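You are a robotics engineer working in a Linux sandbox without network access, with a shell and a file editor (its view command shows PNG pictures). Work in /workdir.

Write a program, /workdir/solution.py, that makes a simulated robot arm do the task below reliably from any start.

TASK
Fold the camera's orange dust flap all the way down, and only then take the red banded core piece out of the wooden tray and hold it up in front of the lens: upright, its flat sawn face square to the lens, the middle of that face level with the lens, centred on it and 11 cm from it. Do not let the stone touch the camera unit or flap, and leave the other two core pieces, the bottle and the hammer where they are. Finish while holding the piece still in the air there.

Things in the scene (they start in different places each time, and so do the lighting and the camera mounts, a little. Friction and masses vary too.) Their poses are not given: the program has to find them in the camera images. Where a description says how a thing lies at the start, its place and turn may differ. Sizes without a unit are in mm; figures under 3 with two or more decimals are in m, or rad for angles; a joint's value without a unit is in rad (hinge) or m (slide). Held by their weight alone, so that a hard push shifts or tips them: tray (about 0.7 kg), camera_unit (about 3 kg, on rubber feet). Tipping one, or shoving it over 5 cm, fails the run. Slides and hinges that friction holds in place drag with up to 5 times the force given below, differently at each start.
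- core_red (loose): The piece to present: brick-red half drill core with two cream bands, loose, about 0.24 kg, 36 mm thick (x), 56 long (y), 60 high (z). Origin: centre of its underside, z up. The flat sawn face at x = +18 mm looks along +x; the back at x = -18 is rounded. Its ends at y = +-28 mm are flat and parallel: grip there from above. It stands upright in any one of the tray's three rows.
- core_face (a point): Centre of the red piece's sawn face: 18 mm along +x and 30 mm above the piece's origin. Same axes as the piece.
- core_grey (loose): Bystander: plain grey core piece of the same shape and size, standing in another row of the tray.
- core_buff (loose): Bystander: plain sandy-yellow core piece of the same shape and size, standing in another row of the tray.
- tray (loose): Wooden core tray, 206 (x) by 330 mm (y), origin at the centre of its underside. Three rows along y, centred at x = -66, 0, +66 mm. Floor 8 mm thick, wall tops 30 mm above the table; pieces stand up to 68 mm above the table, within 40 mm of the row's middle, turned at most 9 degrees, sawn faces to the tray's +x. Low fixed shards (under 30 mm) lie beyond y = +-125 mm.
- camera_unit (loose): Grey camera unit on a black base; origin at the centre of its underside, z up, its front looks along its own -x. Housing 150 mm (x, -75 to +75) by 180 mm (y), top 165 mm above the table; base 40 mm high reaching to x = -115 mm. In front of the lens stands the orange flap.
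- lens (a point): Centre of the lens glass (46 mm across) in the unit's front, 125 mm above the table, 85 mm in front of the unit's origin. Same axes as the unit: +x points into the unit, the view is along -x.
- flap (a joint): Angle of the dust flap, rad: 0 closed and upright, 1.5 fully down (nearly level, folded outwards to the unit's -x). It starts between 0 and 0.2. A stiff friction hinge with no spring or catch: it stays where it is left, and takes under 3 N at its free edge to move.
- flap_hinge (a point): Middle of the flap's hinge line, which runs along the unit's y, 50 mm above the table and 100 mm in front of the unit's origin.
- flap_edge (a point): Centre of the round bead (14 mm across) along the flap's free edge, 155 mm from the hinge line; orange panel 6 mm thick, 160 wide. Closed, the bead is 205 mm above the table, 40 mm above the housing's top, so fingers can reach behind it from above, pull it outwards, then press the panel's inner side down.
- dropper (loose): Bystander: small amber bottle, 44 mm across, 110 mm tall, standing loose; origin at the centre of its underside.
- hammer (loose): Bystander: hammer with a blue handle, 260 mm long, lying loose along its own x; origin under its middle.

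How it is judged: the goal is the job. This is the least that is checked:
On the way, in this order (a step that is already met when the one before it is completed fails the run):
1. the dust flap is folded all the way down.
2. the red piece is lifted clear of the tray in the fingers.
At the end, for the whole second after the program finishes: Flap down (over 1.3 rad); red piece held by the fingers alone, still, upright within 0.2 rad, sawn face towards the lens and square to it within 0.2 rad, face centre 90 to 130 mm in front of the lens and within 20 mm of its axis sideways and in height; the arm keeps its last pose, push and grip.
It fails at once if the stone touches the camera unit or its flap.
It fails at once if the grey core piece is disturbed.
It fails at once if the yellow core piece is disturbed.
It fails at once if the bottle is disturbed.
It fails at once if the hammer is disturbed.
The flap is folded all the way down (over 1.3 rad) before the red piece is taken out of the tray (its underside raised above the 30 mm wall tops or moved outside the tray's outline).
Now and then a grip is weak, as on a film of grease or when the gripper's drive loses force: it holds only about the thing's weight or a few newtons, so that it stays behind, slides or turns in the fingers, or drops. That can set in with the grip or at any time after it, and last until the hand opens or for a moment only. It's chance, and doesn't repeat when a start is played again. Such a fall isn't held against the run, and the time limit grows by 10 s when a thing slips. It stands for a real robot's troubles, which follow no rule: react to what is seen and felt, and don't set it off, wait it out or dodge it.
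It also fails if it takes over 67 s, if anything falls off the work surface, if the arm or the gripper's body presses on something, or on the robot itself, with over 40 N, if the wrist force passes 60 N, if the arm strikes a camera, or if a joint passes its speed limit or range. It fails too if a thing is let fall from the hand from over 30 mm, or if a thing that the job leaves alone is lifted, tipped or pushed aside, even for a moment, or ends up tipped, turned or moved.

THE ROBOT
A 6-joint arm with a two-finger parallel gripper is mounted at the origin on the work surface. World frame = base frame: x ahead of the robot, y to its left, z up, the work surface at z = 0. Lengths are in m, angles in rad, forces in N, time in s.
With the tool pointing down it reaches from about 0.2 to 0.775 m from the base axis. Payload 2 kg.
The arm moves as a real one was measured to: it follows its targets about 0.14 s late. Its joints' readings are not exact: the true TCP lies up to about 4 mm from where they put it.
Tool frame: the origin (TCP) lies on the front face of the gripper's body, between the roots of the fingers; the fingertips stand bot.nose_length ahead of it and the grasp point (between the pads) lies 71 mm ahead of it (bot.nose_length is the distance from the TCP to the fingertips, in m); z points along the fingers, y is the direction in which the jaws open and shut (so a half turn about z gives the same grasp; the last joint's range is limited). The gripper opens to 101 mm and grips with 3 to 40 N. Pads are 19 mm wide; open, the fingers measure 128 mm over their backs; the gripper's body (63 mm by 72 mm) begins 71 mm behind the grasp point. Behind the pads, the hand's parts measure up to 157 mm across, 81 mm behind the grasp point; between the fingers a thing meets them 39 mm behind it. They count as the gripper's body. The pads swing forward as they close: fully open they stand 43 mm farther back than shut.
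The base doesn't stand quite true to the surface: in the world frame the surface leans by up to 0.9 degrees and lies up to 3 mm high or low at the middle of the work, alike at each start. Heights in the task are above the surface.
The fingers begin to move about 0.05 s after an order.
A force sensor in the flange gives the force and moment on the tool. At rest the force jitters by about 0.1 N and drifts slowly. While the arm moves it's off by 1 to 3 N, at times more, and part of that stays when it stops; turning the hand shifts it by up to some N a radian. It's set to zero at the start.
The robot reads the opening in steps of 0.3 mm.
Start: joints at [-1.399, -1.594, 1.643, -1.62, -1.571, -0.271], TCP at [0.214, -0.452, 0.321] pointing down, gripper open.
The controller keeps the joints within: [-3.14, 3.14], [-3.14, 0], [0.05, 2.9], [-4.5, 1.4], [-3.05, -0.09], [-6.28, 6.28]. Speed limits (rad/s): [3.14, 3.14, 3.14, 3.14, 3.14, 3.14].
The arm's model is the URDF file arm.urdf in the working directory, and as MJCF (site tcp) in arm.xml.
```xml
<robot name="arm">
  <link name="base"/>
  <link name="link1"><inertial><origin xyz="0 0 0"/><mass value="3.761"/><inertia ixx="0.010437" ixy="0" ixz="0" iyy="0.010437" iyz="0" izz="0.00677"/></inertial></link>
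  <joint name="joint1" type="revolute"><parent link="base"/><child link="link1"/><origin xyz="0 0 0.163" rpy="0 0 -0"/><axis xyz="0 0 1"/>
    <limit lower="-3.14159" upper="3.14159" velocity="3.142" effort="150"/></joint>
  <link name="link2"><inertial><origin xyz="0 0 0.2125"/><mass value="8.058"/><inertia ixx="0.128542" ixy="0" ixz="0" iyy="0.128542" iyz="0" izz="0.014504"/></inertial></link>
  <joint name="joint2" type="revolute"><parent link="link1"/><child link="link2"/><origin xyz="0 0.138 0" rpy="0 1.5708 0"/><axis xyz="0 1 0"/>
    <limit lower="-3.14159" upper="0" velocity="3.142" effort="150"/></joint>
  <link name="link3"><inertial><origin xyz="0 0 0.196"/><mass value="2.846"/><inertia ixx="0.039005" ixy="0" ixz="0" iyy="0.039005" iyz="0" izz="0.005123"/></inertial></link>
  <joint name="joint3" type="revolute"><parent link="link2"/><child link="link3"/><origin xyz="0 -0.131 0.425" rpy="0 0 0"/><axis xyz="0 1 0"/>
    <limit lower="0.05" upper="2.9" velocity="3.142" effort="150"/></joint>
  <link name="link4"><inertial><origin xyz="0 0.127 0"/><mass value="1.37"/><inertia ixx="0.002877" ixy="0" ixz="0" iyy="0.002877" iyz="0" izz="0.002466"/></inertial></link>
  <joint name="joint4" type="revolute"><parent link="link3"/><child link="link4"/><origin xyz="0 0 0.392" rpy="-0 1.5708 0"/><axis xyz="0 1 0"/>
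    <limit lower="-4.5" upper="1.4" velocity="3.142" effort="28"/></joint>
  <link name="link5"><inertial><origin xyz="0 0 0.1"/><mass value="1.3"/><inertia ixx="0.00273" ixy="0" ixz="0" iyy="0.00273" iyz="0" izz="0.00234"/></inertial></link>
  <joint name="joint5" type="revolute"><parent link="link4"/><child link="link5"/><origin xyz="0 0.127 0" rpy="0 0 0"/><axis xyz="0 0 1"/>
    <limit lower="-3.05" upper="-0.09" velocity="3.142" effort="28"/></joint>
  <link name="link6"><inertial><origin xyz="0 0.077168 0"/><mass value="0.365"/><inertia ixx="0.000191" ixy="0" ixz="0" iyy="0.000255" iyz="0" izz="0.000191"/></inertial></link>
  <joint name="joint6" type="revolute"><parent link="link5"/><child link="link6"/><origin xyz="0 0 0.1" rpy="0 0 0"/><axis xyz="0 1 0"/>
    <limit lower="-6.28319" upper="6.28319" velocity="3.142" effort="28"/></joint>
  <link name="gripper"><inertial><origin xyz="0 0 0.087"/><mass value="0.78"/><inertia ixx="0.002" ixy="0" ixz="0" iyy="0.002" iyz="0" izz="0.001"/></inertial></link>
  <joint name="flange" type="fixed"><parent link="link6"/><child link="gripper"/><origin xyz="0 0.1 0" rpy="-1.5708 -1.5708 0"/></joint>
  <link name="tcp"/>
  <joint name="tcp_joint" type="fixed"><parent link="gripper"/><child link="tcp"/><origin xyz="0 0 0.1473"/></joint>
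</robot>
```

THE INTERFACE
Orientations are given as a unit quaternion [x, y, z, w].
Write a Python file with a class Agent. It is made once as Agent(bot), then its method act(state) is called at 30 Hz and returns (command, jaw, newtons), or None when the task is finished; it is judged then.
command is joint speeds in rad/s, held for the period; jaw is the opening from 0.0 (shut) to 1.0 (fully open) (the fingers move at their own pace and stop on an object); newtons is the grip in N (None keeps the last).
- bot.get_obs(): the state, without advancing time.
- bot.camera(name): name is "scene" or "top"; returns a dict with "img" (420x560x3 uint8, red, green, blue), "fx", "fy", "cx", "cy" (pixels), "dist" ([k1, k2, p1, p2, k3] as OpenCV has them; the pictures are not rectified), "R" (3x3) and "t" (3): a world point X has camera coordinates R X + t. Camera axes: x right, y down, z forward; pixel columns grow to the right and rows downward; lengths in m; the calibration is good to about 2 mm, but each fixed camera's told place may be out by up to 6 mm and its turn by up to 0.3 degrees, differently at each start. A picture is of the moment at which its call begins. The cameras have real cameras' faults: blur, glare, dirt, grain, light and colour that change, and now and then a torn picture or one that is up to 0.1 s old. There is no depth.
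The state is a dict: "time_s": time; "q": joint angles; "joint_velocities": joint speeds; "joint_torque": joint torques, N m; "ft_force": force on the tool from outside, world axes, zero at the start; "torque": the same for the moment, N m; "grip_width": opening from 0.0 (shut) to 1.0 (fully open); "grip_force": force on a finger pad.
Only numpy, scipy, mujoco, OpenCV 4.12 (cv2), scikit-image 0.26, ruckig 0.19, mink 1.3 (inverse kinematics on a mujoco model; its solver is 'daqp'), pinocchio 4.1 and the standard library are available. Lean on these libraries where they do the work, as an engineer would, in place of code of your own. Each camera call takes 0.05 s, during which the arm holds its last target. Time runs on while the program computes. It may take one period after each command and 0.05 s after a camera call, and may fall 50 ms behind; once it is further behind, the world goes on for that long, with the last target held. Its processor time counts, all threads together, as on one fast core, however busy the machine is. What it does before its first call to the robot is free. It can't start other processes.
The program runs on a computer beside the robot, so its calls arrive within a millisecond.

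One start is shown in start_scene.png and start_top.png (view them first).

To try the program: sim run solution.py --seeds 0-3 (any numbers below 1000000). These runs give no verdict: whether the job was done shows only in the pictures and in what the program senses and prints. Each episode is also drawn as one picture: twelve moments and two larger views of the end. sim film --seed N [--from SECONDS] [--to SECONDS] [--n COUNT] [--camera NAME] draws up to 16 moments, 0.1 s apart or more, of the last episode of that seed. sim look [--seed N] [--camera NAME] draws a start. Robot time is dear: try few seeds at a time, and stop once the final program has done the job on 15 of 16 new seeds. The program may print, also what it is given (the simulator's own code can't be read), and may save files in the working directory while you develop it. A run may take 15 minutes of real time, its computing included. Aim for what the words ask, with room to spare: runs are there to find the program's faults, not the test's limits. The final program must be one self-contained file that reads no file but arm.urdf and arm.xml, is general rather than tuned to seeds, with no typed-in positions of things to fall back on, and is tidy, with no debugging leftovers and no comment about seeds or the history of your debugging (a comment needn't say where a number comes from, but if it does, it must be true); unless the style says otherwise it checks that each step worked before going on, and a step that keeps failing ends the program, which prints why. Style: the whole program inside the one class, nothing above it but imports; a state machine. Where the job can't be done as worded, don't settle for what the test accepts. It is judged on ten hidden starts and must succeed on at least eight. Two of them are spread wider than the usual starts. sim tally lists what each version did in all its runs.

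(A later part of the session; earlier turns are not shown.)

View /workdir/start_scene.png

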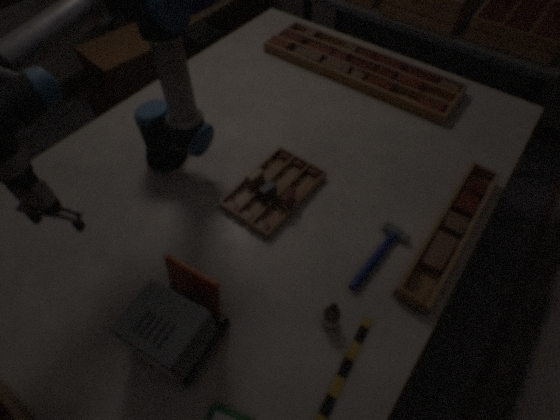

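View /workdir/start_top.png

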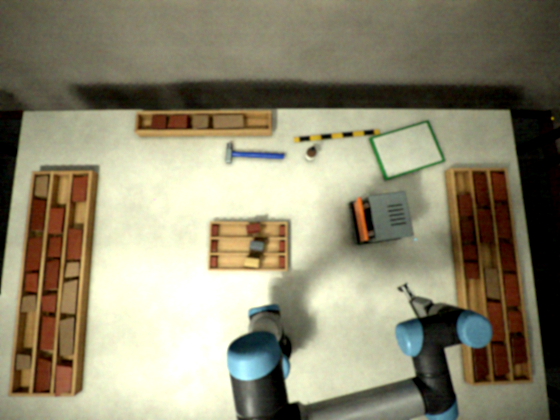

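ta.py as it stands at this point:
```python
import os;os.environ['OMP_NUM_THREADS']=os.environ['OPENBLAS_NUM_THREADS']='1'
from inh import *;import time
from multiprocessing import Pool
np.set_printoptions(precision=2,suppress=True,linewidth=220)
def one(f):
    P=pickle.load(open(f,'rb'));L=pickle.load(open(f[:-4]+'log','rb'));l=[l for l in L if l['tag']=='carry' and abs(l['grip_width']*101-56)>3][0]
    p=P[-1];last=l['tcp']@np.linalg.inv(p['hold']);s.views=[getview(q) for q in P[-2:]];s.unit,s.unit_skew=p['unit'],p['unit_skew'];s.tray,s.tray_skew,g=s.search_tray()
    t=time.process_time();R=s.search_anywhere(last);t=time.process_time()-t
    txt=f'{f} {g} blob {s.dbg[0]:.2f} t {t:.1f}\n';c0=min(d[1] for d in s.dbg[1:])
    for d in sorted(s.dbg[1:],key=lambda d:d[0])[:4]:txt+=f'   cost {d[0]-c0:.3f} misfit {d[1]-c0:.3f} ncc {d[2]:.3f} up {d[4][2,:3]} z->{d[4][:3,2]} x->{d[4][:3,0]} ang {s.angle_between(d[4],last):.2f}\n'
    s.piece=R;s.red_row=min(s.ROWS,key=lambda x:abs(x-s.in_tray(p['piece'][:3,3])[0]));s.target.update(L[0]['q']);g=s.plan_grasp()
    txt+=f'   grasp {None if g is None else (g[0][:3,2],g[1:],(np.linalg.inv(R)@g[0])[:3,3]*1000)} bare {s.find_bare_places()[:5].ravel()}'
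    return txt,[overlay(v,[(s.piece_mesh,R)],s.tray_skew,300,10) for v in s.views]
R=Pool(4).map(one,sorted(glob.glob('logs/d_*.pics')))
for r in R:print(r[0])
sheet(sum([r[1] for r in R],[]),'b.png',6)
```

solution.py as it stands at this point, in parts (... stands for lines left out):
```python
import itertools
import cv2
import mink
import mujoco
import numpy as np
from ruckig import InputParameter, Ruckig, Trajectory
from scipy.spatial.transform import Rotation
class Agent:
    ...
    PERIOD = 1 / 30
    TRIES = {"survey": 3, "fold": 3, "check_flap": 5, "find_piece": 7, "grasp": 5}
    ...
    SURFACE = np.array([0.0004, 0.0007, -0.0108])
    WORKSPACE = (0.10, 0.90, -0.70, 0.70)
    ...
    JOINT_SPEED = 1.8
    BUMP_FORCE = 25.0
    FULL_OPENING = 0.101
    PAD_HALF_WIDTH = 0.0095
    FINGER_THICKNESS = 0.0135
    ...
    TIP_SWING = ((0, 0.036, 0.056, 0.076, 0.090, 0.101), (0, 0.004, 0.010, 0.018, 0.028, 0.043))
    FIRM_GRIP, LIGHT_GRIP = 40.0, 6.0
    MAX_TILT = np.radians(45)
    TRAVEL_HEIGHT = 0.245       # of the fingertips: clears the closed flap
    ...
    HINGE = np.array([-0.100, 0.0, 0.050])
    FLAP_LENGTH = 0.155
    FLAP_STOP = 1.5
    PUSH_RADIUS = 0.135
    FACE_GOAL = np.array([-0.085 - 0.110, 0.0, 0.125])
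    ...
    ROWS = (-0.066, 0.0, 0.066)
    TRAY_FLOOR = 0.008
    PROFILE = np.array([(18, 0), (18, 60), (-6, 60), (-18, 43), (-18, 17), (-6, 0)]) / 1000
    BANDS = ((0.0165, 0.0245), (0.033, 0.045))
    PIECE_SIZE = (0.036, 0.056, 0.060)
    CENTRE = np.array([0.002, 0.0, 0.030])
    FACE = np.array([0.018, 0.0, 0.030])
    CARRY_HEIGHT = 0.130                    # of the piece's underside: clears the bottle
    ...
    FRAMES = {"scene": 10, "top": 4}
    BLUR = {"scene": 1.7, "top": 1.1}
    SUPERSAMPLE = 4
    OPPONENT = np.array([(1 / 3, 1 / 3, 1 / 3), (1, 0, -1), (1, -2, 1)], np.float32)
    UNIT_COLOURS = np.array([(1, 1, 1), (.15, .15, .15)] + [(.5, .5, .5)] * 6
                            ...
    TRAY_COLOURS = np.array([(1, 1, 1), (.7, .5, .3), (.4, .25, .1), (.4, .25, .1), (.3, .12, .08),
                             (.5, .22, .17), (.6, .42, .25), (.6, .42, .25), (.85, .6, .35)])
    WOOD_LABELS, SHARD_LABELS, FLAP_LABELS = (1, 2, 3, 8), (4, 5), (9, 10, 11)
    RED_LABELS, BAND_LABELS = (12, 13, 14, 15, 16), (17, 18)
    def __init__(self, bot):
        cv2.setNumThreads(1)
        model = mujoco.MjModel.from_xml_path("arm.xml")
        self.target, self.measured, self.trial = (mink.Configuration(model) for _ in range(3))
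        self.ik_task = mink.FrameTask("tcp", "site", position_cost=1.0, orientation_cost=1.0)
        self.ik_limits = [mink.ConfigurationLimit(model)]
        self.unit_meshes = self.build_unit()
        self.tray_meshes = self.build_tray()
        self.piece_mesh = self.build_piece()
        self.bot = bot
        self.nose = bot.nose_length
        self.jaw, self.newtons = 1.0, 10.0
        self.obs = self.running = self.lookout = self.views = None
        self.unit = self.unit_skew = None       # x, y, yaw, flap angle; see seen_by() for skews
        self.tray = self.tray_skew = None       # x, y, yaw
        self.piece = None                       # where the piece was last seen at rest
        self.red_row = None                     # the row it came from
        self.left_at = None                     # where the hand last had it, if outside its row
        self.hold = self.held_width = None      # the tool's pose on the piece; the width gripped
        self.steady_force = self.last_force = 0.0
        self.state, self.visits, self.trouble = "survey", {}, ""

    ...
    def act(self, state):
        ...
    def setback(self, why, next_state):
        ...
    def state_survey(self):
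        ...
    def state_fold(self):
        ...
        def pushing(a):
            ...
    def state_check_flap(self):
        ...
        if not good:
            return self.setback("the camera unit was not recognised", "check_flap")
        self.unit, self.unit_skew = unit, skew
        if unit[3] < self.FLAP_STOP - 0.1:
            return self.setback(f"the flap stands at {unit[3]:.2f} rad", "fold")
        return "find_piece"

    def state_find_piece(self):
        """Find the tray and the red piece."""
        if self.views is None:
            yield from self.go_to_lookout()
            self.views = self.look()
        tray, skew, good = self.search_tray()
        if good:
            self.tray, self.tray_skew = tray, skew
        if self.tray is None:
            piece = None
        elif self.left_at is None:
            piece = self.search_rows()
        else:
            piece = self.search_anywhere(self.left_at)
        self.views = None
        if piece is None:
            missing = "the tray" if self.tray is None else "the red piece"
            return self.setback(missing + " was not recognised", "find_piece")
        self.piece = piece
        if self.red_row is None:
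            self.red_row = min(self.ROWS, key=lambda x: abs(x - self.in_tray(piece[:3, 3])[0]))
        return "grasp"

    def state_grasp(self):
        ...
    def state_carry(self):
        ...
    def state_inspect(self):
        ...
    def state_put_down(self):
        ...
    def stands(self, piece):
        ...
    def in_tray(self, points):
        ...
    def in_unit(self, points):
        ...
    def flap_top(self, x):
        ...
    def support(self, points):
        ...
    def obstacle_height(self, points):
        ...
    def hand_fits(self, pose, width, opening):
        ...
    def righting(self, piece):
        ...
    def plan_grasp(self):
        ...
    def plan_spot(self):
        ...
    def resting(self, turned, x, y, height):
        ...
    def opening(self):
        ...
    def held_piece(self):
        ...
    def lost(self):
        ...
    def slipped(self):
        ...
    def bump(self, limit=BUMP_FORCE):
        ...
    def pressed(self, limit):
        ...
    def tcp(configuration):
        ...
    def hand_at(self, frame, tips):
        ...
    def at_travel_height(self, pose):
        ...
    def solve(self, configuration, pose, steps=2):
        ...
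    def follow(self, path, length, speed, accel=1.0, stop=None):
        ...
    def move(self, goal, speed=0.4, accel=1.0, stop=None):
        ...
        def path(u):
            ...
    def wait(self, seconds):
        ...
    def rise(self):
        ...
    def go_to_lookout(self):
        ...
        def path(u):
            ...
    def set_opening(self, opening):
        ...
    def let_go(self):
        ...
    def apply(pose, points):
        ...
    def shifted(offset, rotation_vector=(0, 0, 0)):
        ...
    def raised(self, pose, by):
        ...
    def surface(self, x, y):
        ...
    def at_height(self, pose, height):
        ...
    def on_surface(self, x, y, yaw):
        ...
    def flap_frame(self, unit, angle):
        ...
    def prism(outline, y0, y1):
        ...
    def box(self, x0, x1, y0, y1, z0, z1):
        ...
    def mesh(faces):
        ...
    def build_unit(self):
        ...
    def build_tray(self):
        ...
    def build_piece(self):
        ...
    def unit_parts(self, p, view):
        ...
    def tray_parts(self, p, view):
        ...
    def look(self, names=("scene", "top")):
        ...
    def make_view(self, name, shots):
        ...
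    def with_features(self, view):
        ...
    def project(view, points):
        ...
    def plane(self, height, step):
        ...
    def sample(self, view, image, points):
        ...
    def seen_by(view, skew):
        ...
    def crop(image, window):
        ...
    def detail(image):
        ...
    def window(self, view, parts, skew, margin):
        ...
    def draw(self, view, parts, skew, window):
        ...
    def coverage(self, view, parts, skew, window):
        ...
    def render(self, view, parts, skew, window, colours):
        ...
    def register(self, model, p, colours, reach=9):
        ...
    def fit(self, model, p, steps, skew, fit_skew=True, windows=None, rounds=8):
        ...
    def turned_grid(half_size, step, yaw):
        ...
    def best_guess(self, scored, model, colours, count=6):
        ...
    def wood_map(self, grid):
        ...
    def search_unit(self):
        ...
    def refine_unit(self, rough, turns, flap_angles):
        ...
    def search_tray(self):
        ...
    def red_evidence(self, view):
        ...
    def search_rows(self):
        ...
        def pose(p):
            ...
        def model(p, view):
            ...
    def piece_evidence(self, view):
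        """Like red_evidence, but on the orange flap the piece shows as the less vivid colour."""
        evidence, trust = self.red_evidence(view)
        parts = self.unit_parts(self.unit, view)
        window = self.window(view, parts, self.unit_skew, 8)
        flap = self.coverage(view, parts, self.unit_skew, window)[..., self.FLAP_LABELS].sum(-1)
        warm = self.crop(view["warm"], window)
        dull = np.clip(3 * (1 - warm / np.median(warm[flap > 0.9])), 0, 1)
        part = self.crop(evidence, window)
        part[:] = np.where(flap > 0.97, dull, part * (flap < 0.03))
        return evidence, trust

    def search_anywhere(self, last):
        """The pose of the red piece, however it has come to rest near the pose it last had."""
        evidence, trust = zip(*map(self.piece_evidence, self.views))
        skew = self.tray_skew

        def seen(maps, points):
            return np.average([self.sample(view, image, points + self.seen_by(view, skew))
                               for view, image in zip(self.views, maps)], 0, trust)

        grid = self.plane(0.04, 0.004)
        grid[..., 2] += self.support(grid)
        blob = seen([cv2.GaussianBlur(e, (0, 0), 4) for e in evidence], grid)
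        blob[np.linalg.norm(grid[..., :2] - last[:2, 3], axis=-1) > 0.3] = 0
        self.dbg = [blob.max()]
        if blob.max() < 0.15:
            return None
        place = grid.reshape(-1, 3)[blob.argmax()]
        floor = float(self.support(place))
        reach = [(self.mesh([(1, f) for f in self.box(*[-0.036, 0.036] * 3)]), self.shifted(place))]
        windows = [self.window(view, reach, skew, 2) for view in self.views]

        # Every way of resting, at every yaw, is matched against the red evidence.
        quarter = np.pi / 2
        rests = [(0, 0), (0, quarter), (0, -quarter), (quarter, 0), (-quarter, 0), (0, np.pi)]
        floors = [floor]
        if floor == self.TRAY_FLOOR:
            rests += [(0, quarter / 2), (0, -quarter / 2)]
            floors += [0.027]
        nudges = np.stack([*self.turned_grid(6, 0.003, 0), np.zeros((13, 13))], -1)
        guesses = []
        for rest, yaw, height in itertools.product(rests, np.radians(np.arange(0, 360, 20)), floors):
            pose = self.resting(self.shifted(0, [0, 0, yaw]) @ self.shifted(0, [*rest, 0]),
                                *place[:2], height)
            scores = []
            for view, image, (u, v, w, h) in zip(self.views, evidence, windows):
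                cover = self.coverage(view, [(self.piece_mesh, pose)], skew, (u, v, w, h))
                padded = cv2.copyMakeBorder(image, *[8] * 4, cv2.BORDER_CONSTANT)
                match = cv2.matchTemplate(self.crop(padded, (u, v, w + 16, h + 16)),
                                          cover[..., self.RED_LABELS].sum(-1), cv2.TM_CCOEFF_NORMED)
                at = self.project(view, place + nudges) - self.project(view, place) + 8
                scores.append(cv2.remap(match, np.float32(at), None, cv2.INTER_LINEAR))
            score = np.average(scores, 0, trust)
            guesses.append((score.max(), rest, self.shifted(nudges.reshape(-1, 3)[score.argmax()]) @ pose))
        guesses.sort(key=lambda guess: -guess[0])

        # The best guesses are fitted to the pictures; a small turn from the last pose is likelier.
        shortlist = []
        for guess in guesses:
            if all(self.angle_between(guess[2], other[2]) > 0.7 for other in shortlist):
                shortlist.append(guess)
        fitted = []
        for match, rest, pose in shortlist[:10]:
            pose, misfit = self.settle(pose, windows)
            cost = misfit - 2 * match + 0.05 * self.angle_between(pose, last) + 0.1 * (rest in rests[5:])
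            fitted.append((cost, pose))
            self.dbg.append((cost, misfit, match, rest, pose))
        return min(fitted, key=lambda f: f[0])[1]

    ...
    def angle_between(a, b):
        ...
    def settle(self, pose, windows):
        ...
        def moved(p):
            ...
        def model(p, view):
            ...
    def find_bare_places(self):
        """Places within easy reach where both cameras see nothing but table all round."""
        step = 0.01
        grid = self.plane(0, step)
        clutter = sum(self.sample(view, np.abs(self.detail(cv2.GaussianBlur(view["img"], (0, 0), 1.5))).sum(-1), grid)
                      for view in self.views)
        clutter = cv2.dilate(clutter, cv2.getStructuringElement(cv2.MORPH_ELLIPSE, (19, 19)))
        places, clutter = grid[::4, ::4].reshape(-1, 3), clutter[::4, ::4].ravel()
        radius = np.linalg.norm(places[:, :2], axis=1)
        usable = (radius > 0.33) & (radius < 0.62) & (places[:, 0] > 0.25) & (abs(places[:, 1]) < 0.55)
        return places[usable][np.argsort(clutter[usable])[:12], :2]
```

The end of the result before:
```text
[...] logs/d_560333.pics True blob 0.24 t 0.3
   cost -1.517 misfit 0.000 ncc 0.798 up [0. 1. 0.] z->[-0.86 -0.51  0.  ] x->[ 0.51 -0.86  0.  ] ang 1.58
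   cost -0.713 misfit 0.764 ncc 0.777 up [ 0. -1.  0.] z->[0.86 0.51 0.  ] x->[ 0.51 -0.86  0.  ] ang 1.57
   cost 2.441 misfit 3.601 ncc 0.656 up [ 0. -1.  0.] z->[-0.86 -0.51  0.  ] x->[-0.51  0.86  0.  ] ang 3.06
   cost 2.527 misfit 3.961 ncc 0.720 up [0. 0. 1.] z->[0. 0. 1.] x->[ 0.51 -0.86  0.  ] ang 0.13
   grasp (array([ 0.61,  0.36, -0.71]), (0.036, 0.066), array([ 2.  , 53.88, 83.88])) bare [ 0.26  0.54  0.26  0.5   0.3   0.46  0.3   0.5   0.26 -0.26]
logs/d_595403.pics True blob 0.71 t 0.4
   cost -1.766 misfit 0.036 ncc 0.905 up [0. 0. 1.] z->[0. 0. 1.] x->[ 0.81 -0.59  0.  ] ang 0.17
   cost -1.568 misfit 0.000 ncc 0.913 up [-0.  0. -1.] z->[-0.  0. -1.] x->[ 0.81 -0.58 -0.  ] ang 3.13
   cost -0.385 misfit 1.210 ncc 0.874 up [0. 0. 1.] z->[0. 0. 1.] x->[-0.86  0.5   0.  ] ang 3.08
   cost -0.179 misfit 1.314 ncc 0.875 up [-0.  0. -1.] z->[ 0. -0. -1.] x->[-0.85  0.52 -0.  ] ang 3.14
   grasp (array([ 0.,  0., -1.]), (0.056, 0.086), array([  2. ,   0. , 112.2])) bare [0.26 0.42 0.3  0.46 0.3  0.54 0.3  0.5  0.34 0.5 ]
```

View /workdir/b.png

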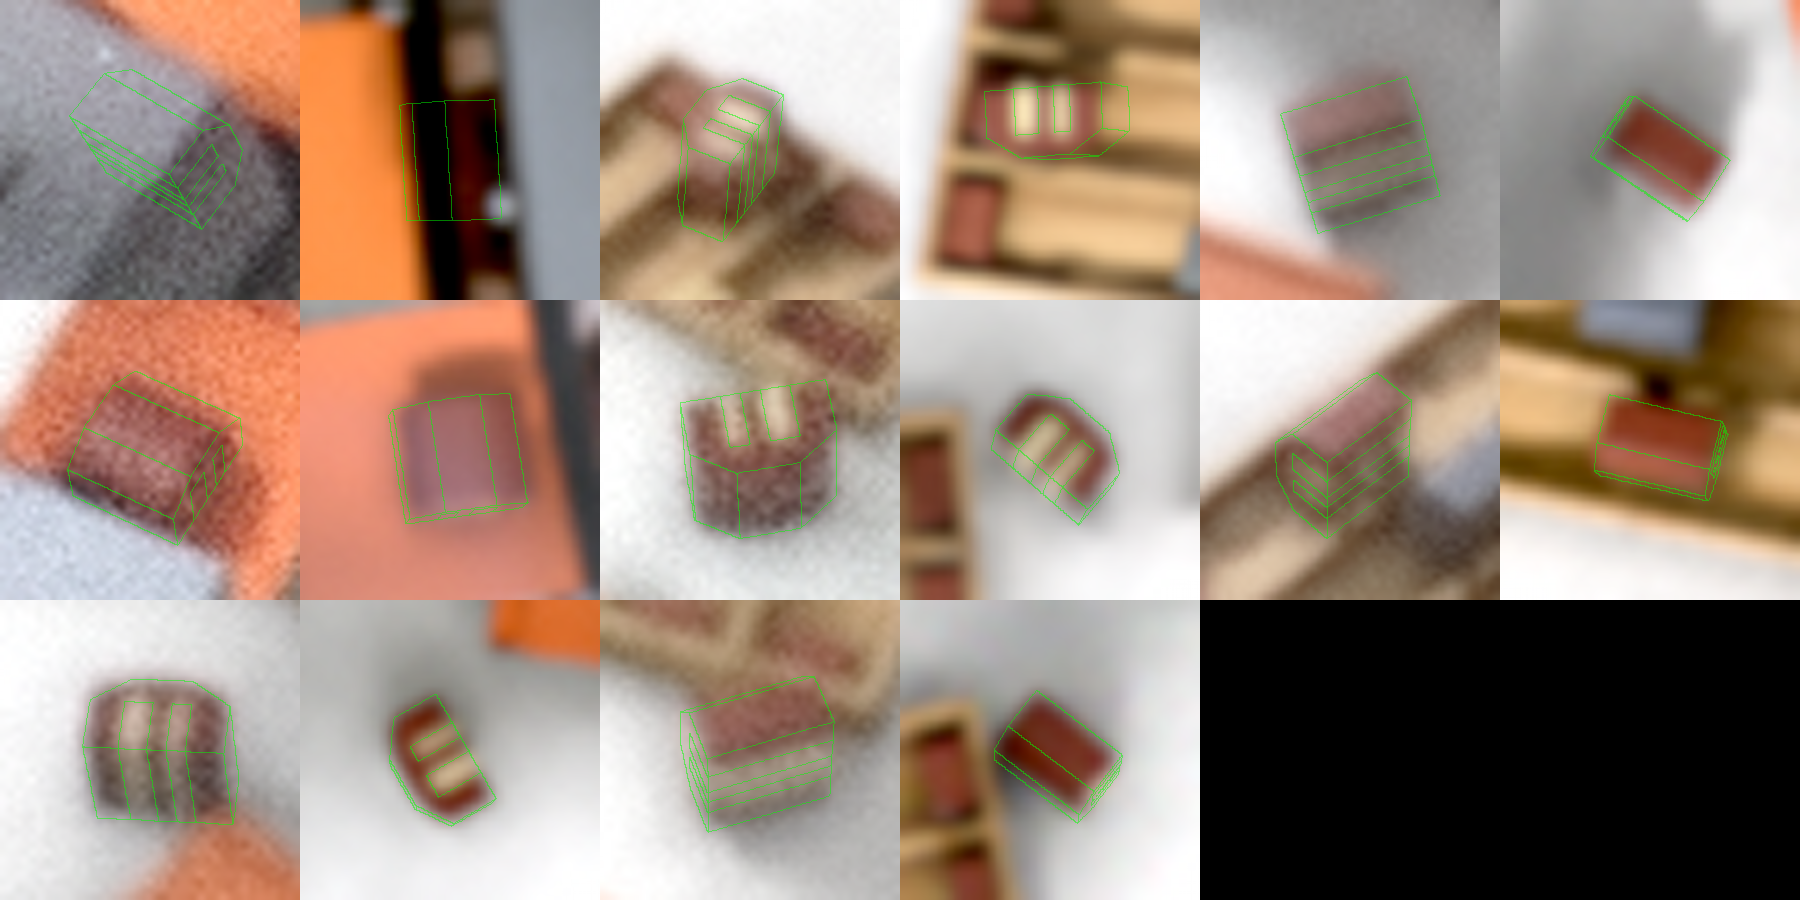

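```bash
cd /workdir; python - <<'E'
s=open('solution.py').read()
def rep(a,b,n=1):
    global s
    assert a in s,a
    s=s.replace(a,b)
rep('''        flap = self.coverage(view, parts, self.unit_skew, window)[..., self.FLAP_LABELS].sum(-1)
''','''        cover = self.coverage(view, parts, self.unit_skew, window)
        flap = cover[..., self.FLAP_LABELS].sum(-1)
''')
rep("part * (flap < 0.03))","part * (cover[..., 0] > 0.97))")
rep("if blob.max() < 0.15:","if blob.max() < 0.1:")
rep("[:12], :2]","[:25], :2]")
rep('''        self.views = None
        if piece is None:''','''        self.bare_places, self.views = self.find_bare_places(), None
        if piece is None:''')
rep('''        self.red_row = None ''','''        self.bare_places = None                 # where it could be put down
        self.red_row = None ''')
open('solution.py','w').write(s)
h=open('hook.txt').read()
h=h.replace("'grasp':(s.tray,s.piece[:3,3] if s.piece is not None else None)}","'grasp':(s.tray,s.piece[:3,3],'up',s.piece[2,:3],'w %.1f'%(s.opening()*1000),'tilt %.2f'%np.arccos(-s.tcp(s.target)[2,2]),'->',s.state) if s.piece is not None else '','put_down':(s.tcp(s.target)[:3,3],)}")
open('hook.txt','w').write(h)
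d=open('drop.txt').read().split("    def state_find_piece")[0];open('drop.txt','w').write(d)
E
python ta.py | head -6; (cat solution.py; echo "RUN='e'"; cat hook.txt drop.txt) > dev.py; sim run dev.py --seeds 33,34,36,41 | grep -v '^  printed' | sed 's/(forces smoothed.*limit)//'
```

```text
logs/d_399381.pics True blob 0.32 t 0.4
   cost -1.397 misfit 0.000 ncc 0.738 up [1. 0. 0.] z->[-0.35  0.94  0.  ] x->[ 0. -0.  1.] ang 1.58
   cost -0.598 misfit 0.639 ncc 0.693 up [1. 0. 0.] z->[ 0.34 -0.94  0.  ] x->[-0.  0.  1.] ang 2.97
   cost 0.524 misfit 1.425 ncc 0.524 up [-1.  0.  0.] z->[-0.32  0.95  0.  ] x->[-0.  0. -1.] ang 2.95
   cost 2.201 misfit 3.263 ncc 0.540 up [0. 0. 1.] z->[0. 0. 1.] x->[ 0.26 -0.97  0.  ] ang 0.34
   grasp (array([ 0.25, -0.66, -0.71]), (0.056, 0.086), array([51.64,  0.  , 79.64])) bare [0.26 0.42 0.3  0.46 0.3  0.54 0.3  0.5  0.34 0.5 ]
seed 33: ran (50.78 s, 2.17 s of it while the program computed)
  peaks : {'wrist_N': 14.53, 'joint_speed': 0.58}
    /workdir/dev.py:976: RuntimeWarning: invalid value encountered in arccos
      x={'survey':(s.unit,s.unit_skew),'check_flap':(s.unit,s.unit_skew),'grasp':(s.tray,s.piece[:3,3],'up',s.piece[2,:3],'w %.1f'%(s.opening()*1000),'tilt %.2f'%np.arccos(-s.tcp(s.target)[2,2]),'->',s.state) if s.piece is not None else '','put_down':(s.tcp(s.target)[:3,3],)}.get(old,'')
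    log e_560333
    0.0 survey [ 0.561 -0.333 -1.711  0.121] [ 0.001 -0.001]
    11.5 check_flap [ 0.562 -0.333 -1.705  1.509] [ 0.001 -0.   ]
    17.7 grasp [ 0.535  0.231 -0.152] [0.464 0.234 0.006] up [ 0.003 -0.01   1.   ] w 55.6 tilt 0.01 -> carry
    drop at 18.3067
    18.4 s, carry: the piece slipped
    20.3 s, put_down: the piece fell from the fingers
    20.3 put_down [0.466 0.234 0.329]
    29.0 grasp [ 0.535  0.231 -0.152] [0.482 0.251 0.01 ] up [0.707 0.    0.707] w 55.4 tilt 0.39 -> put_down
    36.0 put_down [0.344 0.333 0.328]
    44.7 grasp [ 0.535  0.231 -0.153] [ 0.305  0.342 -0.003] up [0. 0. 1.] w 55.6 tilt nan -> carry
    Done.
    width 55.4-55.6 force 38.7-42.0 Fz end -2.7
seed 34: ran (65.36 s, 2.46 s of it while the program computed)
  peaks : {'wrist_N': 16.13, 'joint_speed': 0.56}
    /workdir/dev.py:976: RuntimeWarning: invalid value encountered in arccos
      x={'survey':(s.unit,s.unit_skew),'check_flap':(s.unit,s.unit_skew),'grasp':(s.tray,s.piece[:3,3],'up',s.piece[2,:3],'w %.1f'%(s.opening()*1000),'tilt %.2f'%np.arccos(-s.tcp(s.target)[2,2]),'->',s.state) if s.piece is not None else '','put_down':(s.tcp(s.target)[:3,3],)}.get(old,'')
    log e_399381
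    0.0 survey [ 0.4   -0.382 -1.489  0.086] [ 0.001 -0.002]
    10.7 check_flap [ 0.401 -0.384 -1.472  1.522] [ 0.002 -0.003]
    16.8 grasp [0.504 0.162 0.013] [0.497 0.192 0.007] up [ 0.    -0.011  1.   ] w 55.6 tilt 0.01 -> carry
    drop at 19.1087
    19.2 s, carry: the piece slipped
    21.1 s, put_down: the piece fell from the fingers
    21.1 put_down [ 0.387 -0.15   0.333]
    28.1 grasp [0.504 0.163 0.014] [ 0.431 -0.223  0.077] up [-1.  0.  0.] w 56.2 tilt nan -> put_down
    35.1 put_down [ 0.58  -0.18   0.334]
    43.0 grasp [0.504 0.163 0.015] [ 0.573 -0.148  0.021] up [-1.  0.  0.] w 55.4 tilt 0.79 -> put_down
    51.2 put_down [0.279 0.214 0.329]
    60.0 grasp [0.504 0.162 0.014] [ 0.298  0.146 -0.001] up [0. 0. 1.] w 55.6 tilt 0.00 -> carry
    Done.
    width 55.4-55.6 force 37.8-41.9 Fz end -2.6
seed 36: ran (50.3 s, 2.33 s of it while the program computed)
  peaks : {'wrist_N': 15.21, 'joint_speed': 0.62}
    /workdir/dev.py:976: RuntimeWarning: invalid value encountered in arccos
      x={'survey':(s.unit,s.unit_skew),'check_flap':(s.unit,s.unit_skew),'grasp':(s.tray,s.piece[:3,3],'up',s.piece[2,:3],'w %.1f'%(s.opening()*1000),'tilt %.2f'%np.arccos(-s.tcp(s.target)[2,2]),'->',s.state) if s.piece is not None else '','put_down':(s.tcp(s.target)[:3,3],)}.get(old,'')
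    log e_421486
    0.0 survey [ 0.422 -0.486 -1.631  0.125] [-0.001 -0.004]
    10.7 check_flap [ 0.422 -0.489 -1.615  1.519] [ 0.    -0.005]
    17.1 grasp [ 0.425  0.254 -0.129] [0.436 0.319 0.005] up [ 0.003 -0.01   1.   ] w 55.9 tilt 0.01 -> carry
    drop at 18.572300000000002
    18.6 s, carry: the piece slipped
    20.6 s, put_down: the piece fell from the fingers
    20.6 put_down [0.437 0.204 0.33 ]
    29.6 grasp [ 0.425  0.254 -0.129] [0.449 0.191 0.044] up [1. 0. 0.] w 53.6 tilt 0.79 -> put_down
    37.4 put_down [ 0.5   -0.025  0.332]
    45.0 grasp [ 0.425  0.254 -0.129] [ 0.413 -0.019  0.001] up [0. 0. 1.] w 55.6 tilt nan -> carry
    Done.
    width 55.6-55.9 force 38.9-41.7 Fz end -2.5
seed 41: ran (32.14 s, 5.51 s of it while the program computed)
  peaks : {'wrist_N': 14.86, 'joint_speed': 0.44}
    log e_531298
    0.0 survey [ 0.532 -0.299 -1.387  0.165] [-0.001 -0.001]
    11.1 check_flap [ 0.533 -0.301 -1.392  1.474] [-0.001 -0.   ]
    17.2 grasp [ 0.538  0.131 -0.078] [0.47  0.175 0.007] up [ 0.002 -0.011  1.   ] w 55.4 tilt 0.01 -> carry
    drop at 18.9463
    19.0 s, carry: the piece slipped
    20.9 s, put_down: the piece fell from the fingers
    20.9 put_down [ 0.49  -0.03   0.332]
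    22.5 s, grasp: there is no room for the fingers at the piece
    22.5 s, grasp: there is no room for the fingers at the piece
    22.5 s, grasp: there is no room for the fingers at the piece
    22.5 s, grasp: there is no room for the fingers at the piece
    Giving up: there is no room for the fingers at the piece.
    width 55.4-55.4 force 40.9-41.7 Fz end 0.2
seed 33 drawn, picture: /workdir/pics/film_101_33.png
seed 34 drawn, picture: /workdir/pics/film_101_34.png
seed 36 drawn, picture: /workdir/pics/film_101_36.png
seed 41 drawn, picture: /workdir/pics/film_101_41.png
4 run
```

View /workdir/pics/film_101_36.png

View /workdir/pics/film_101_41.png

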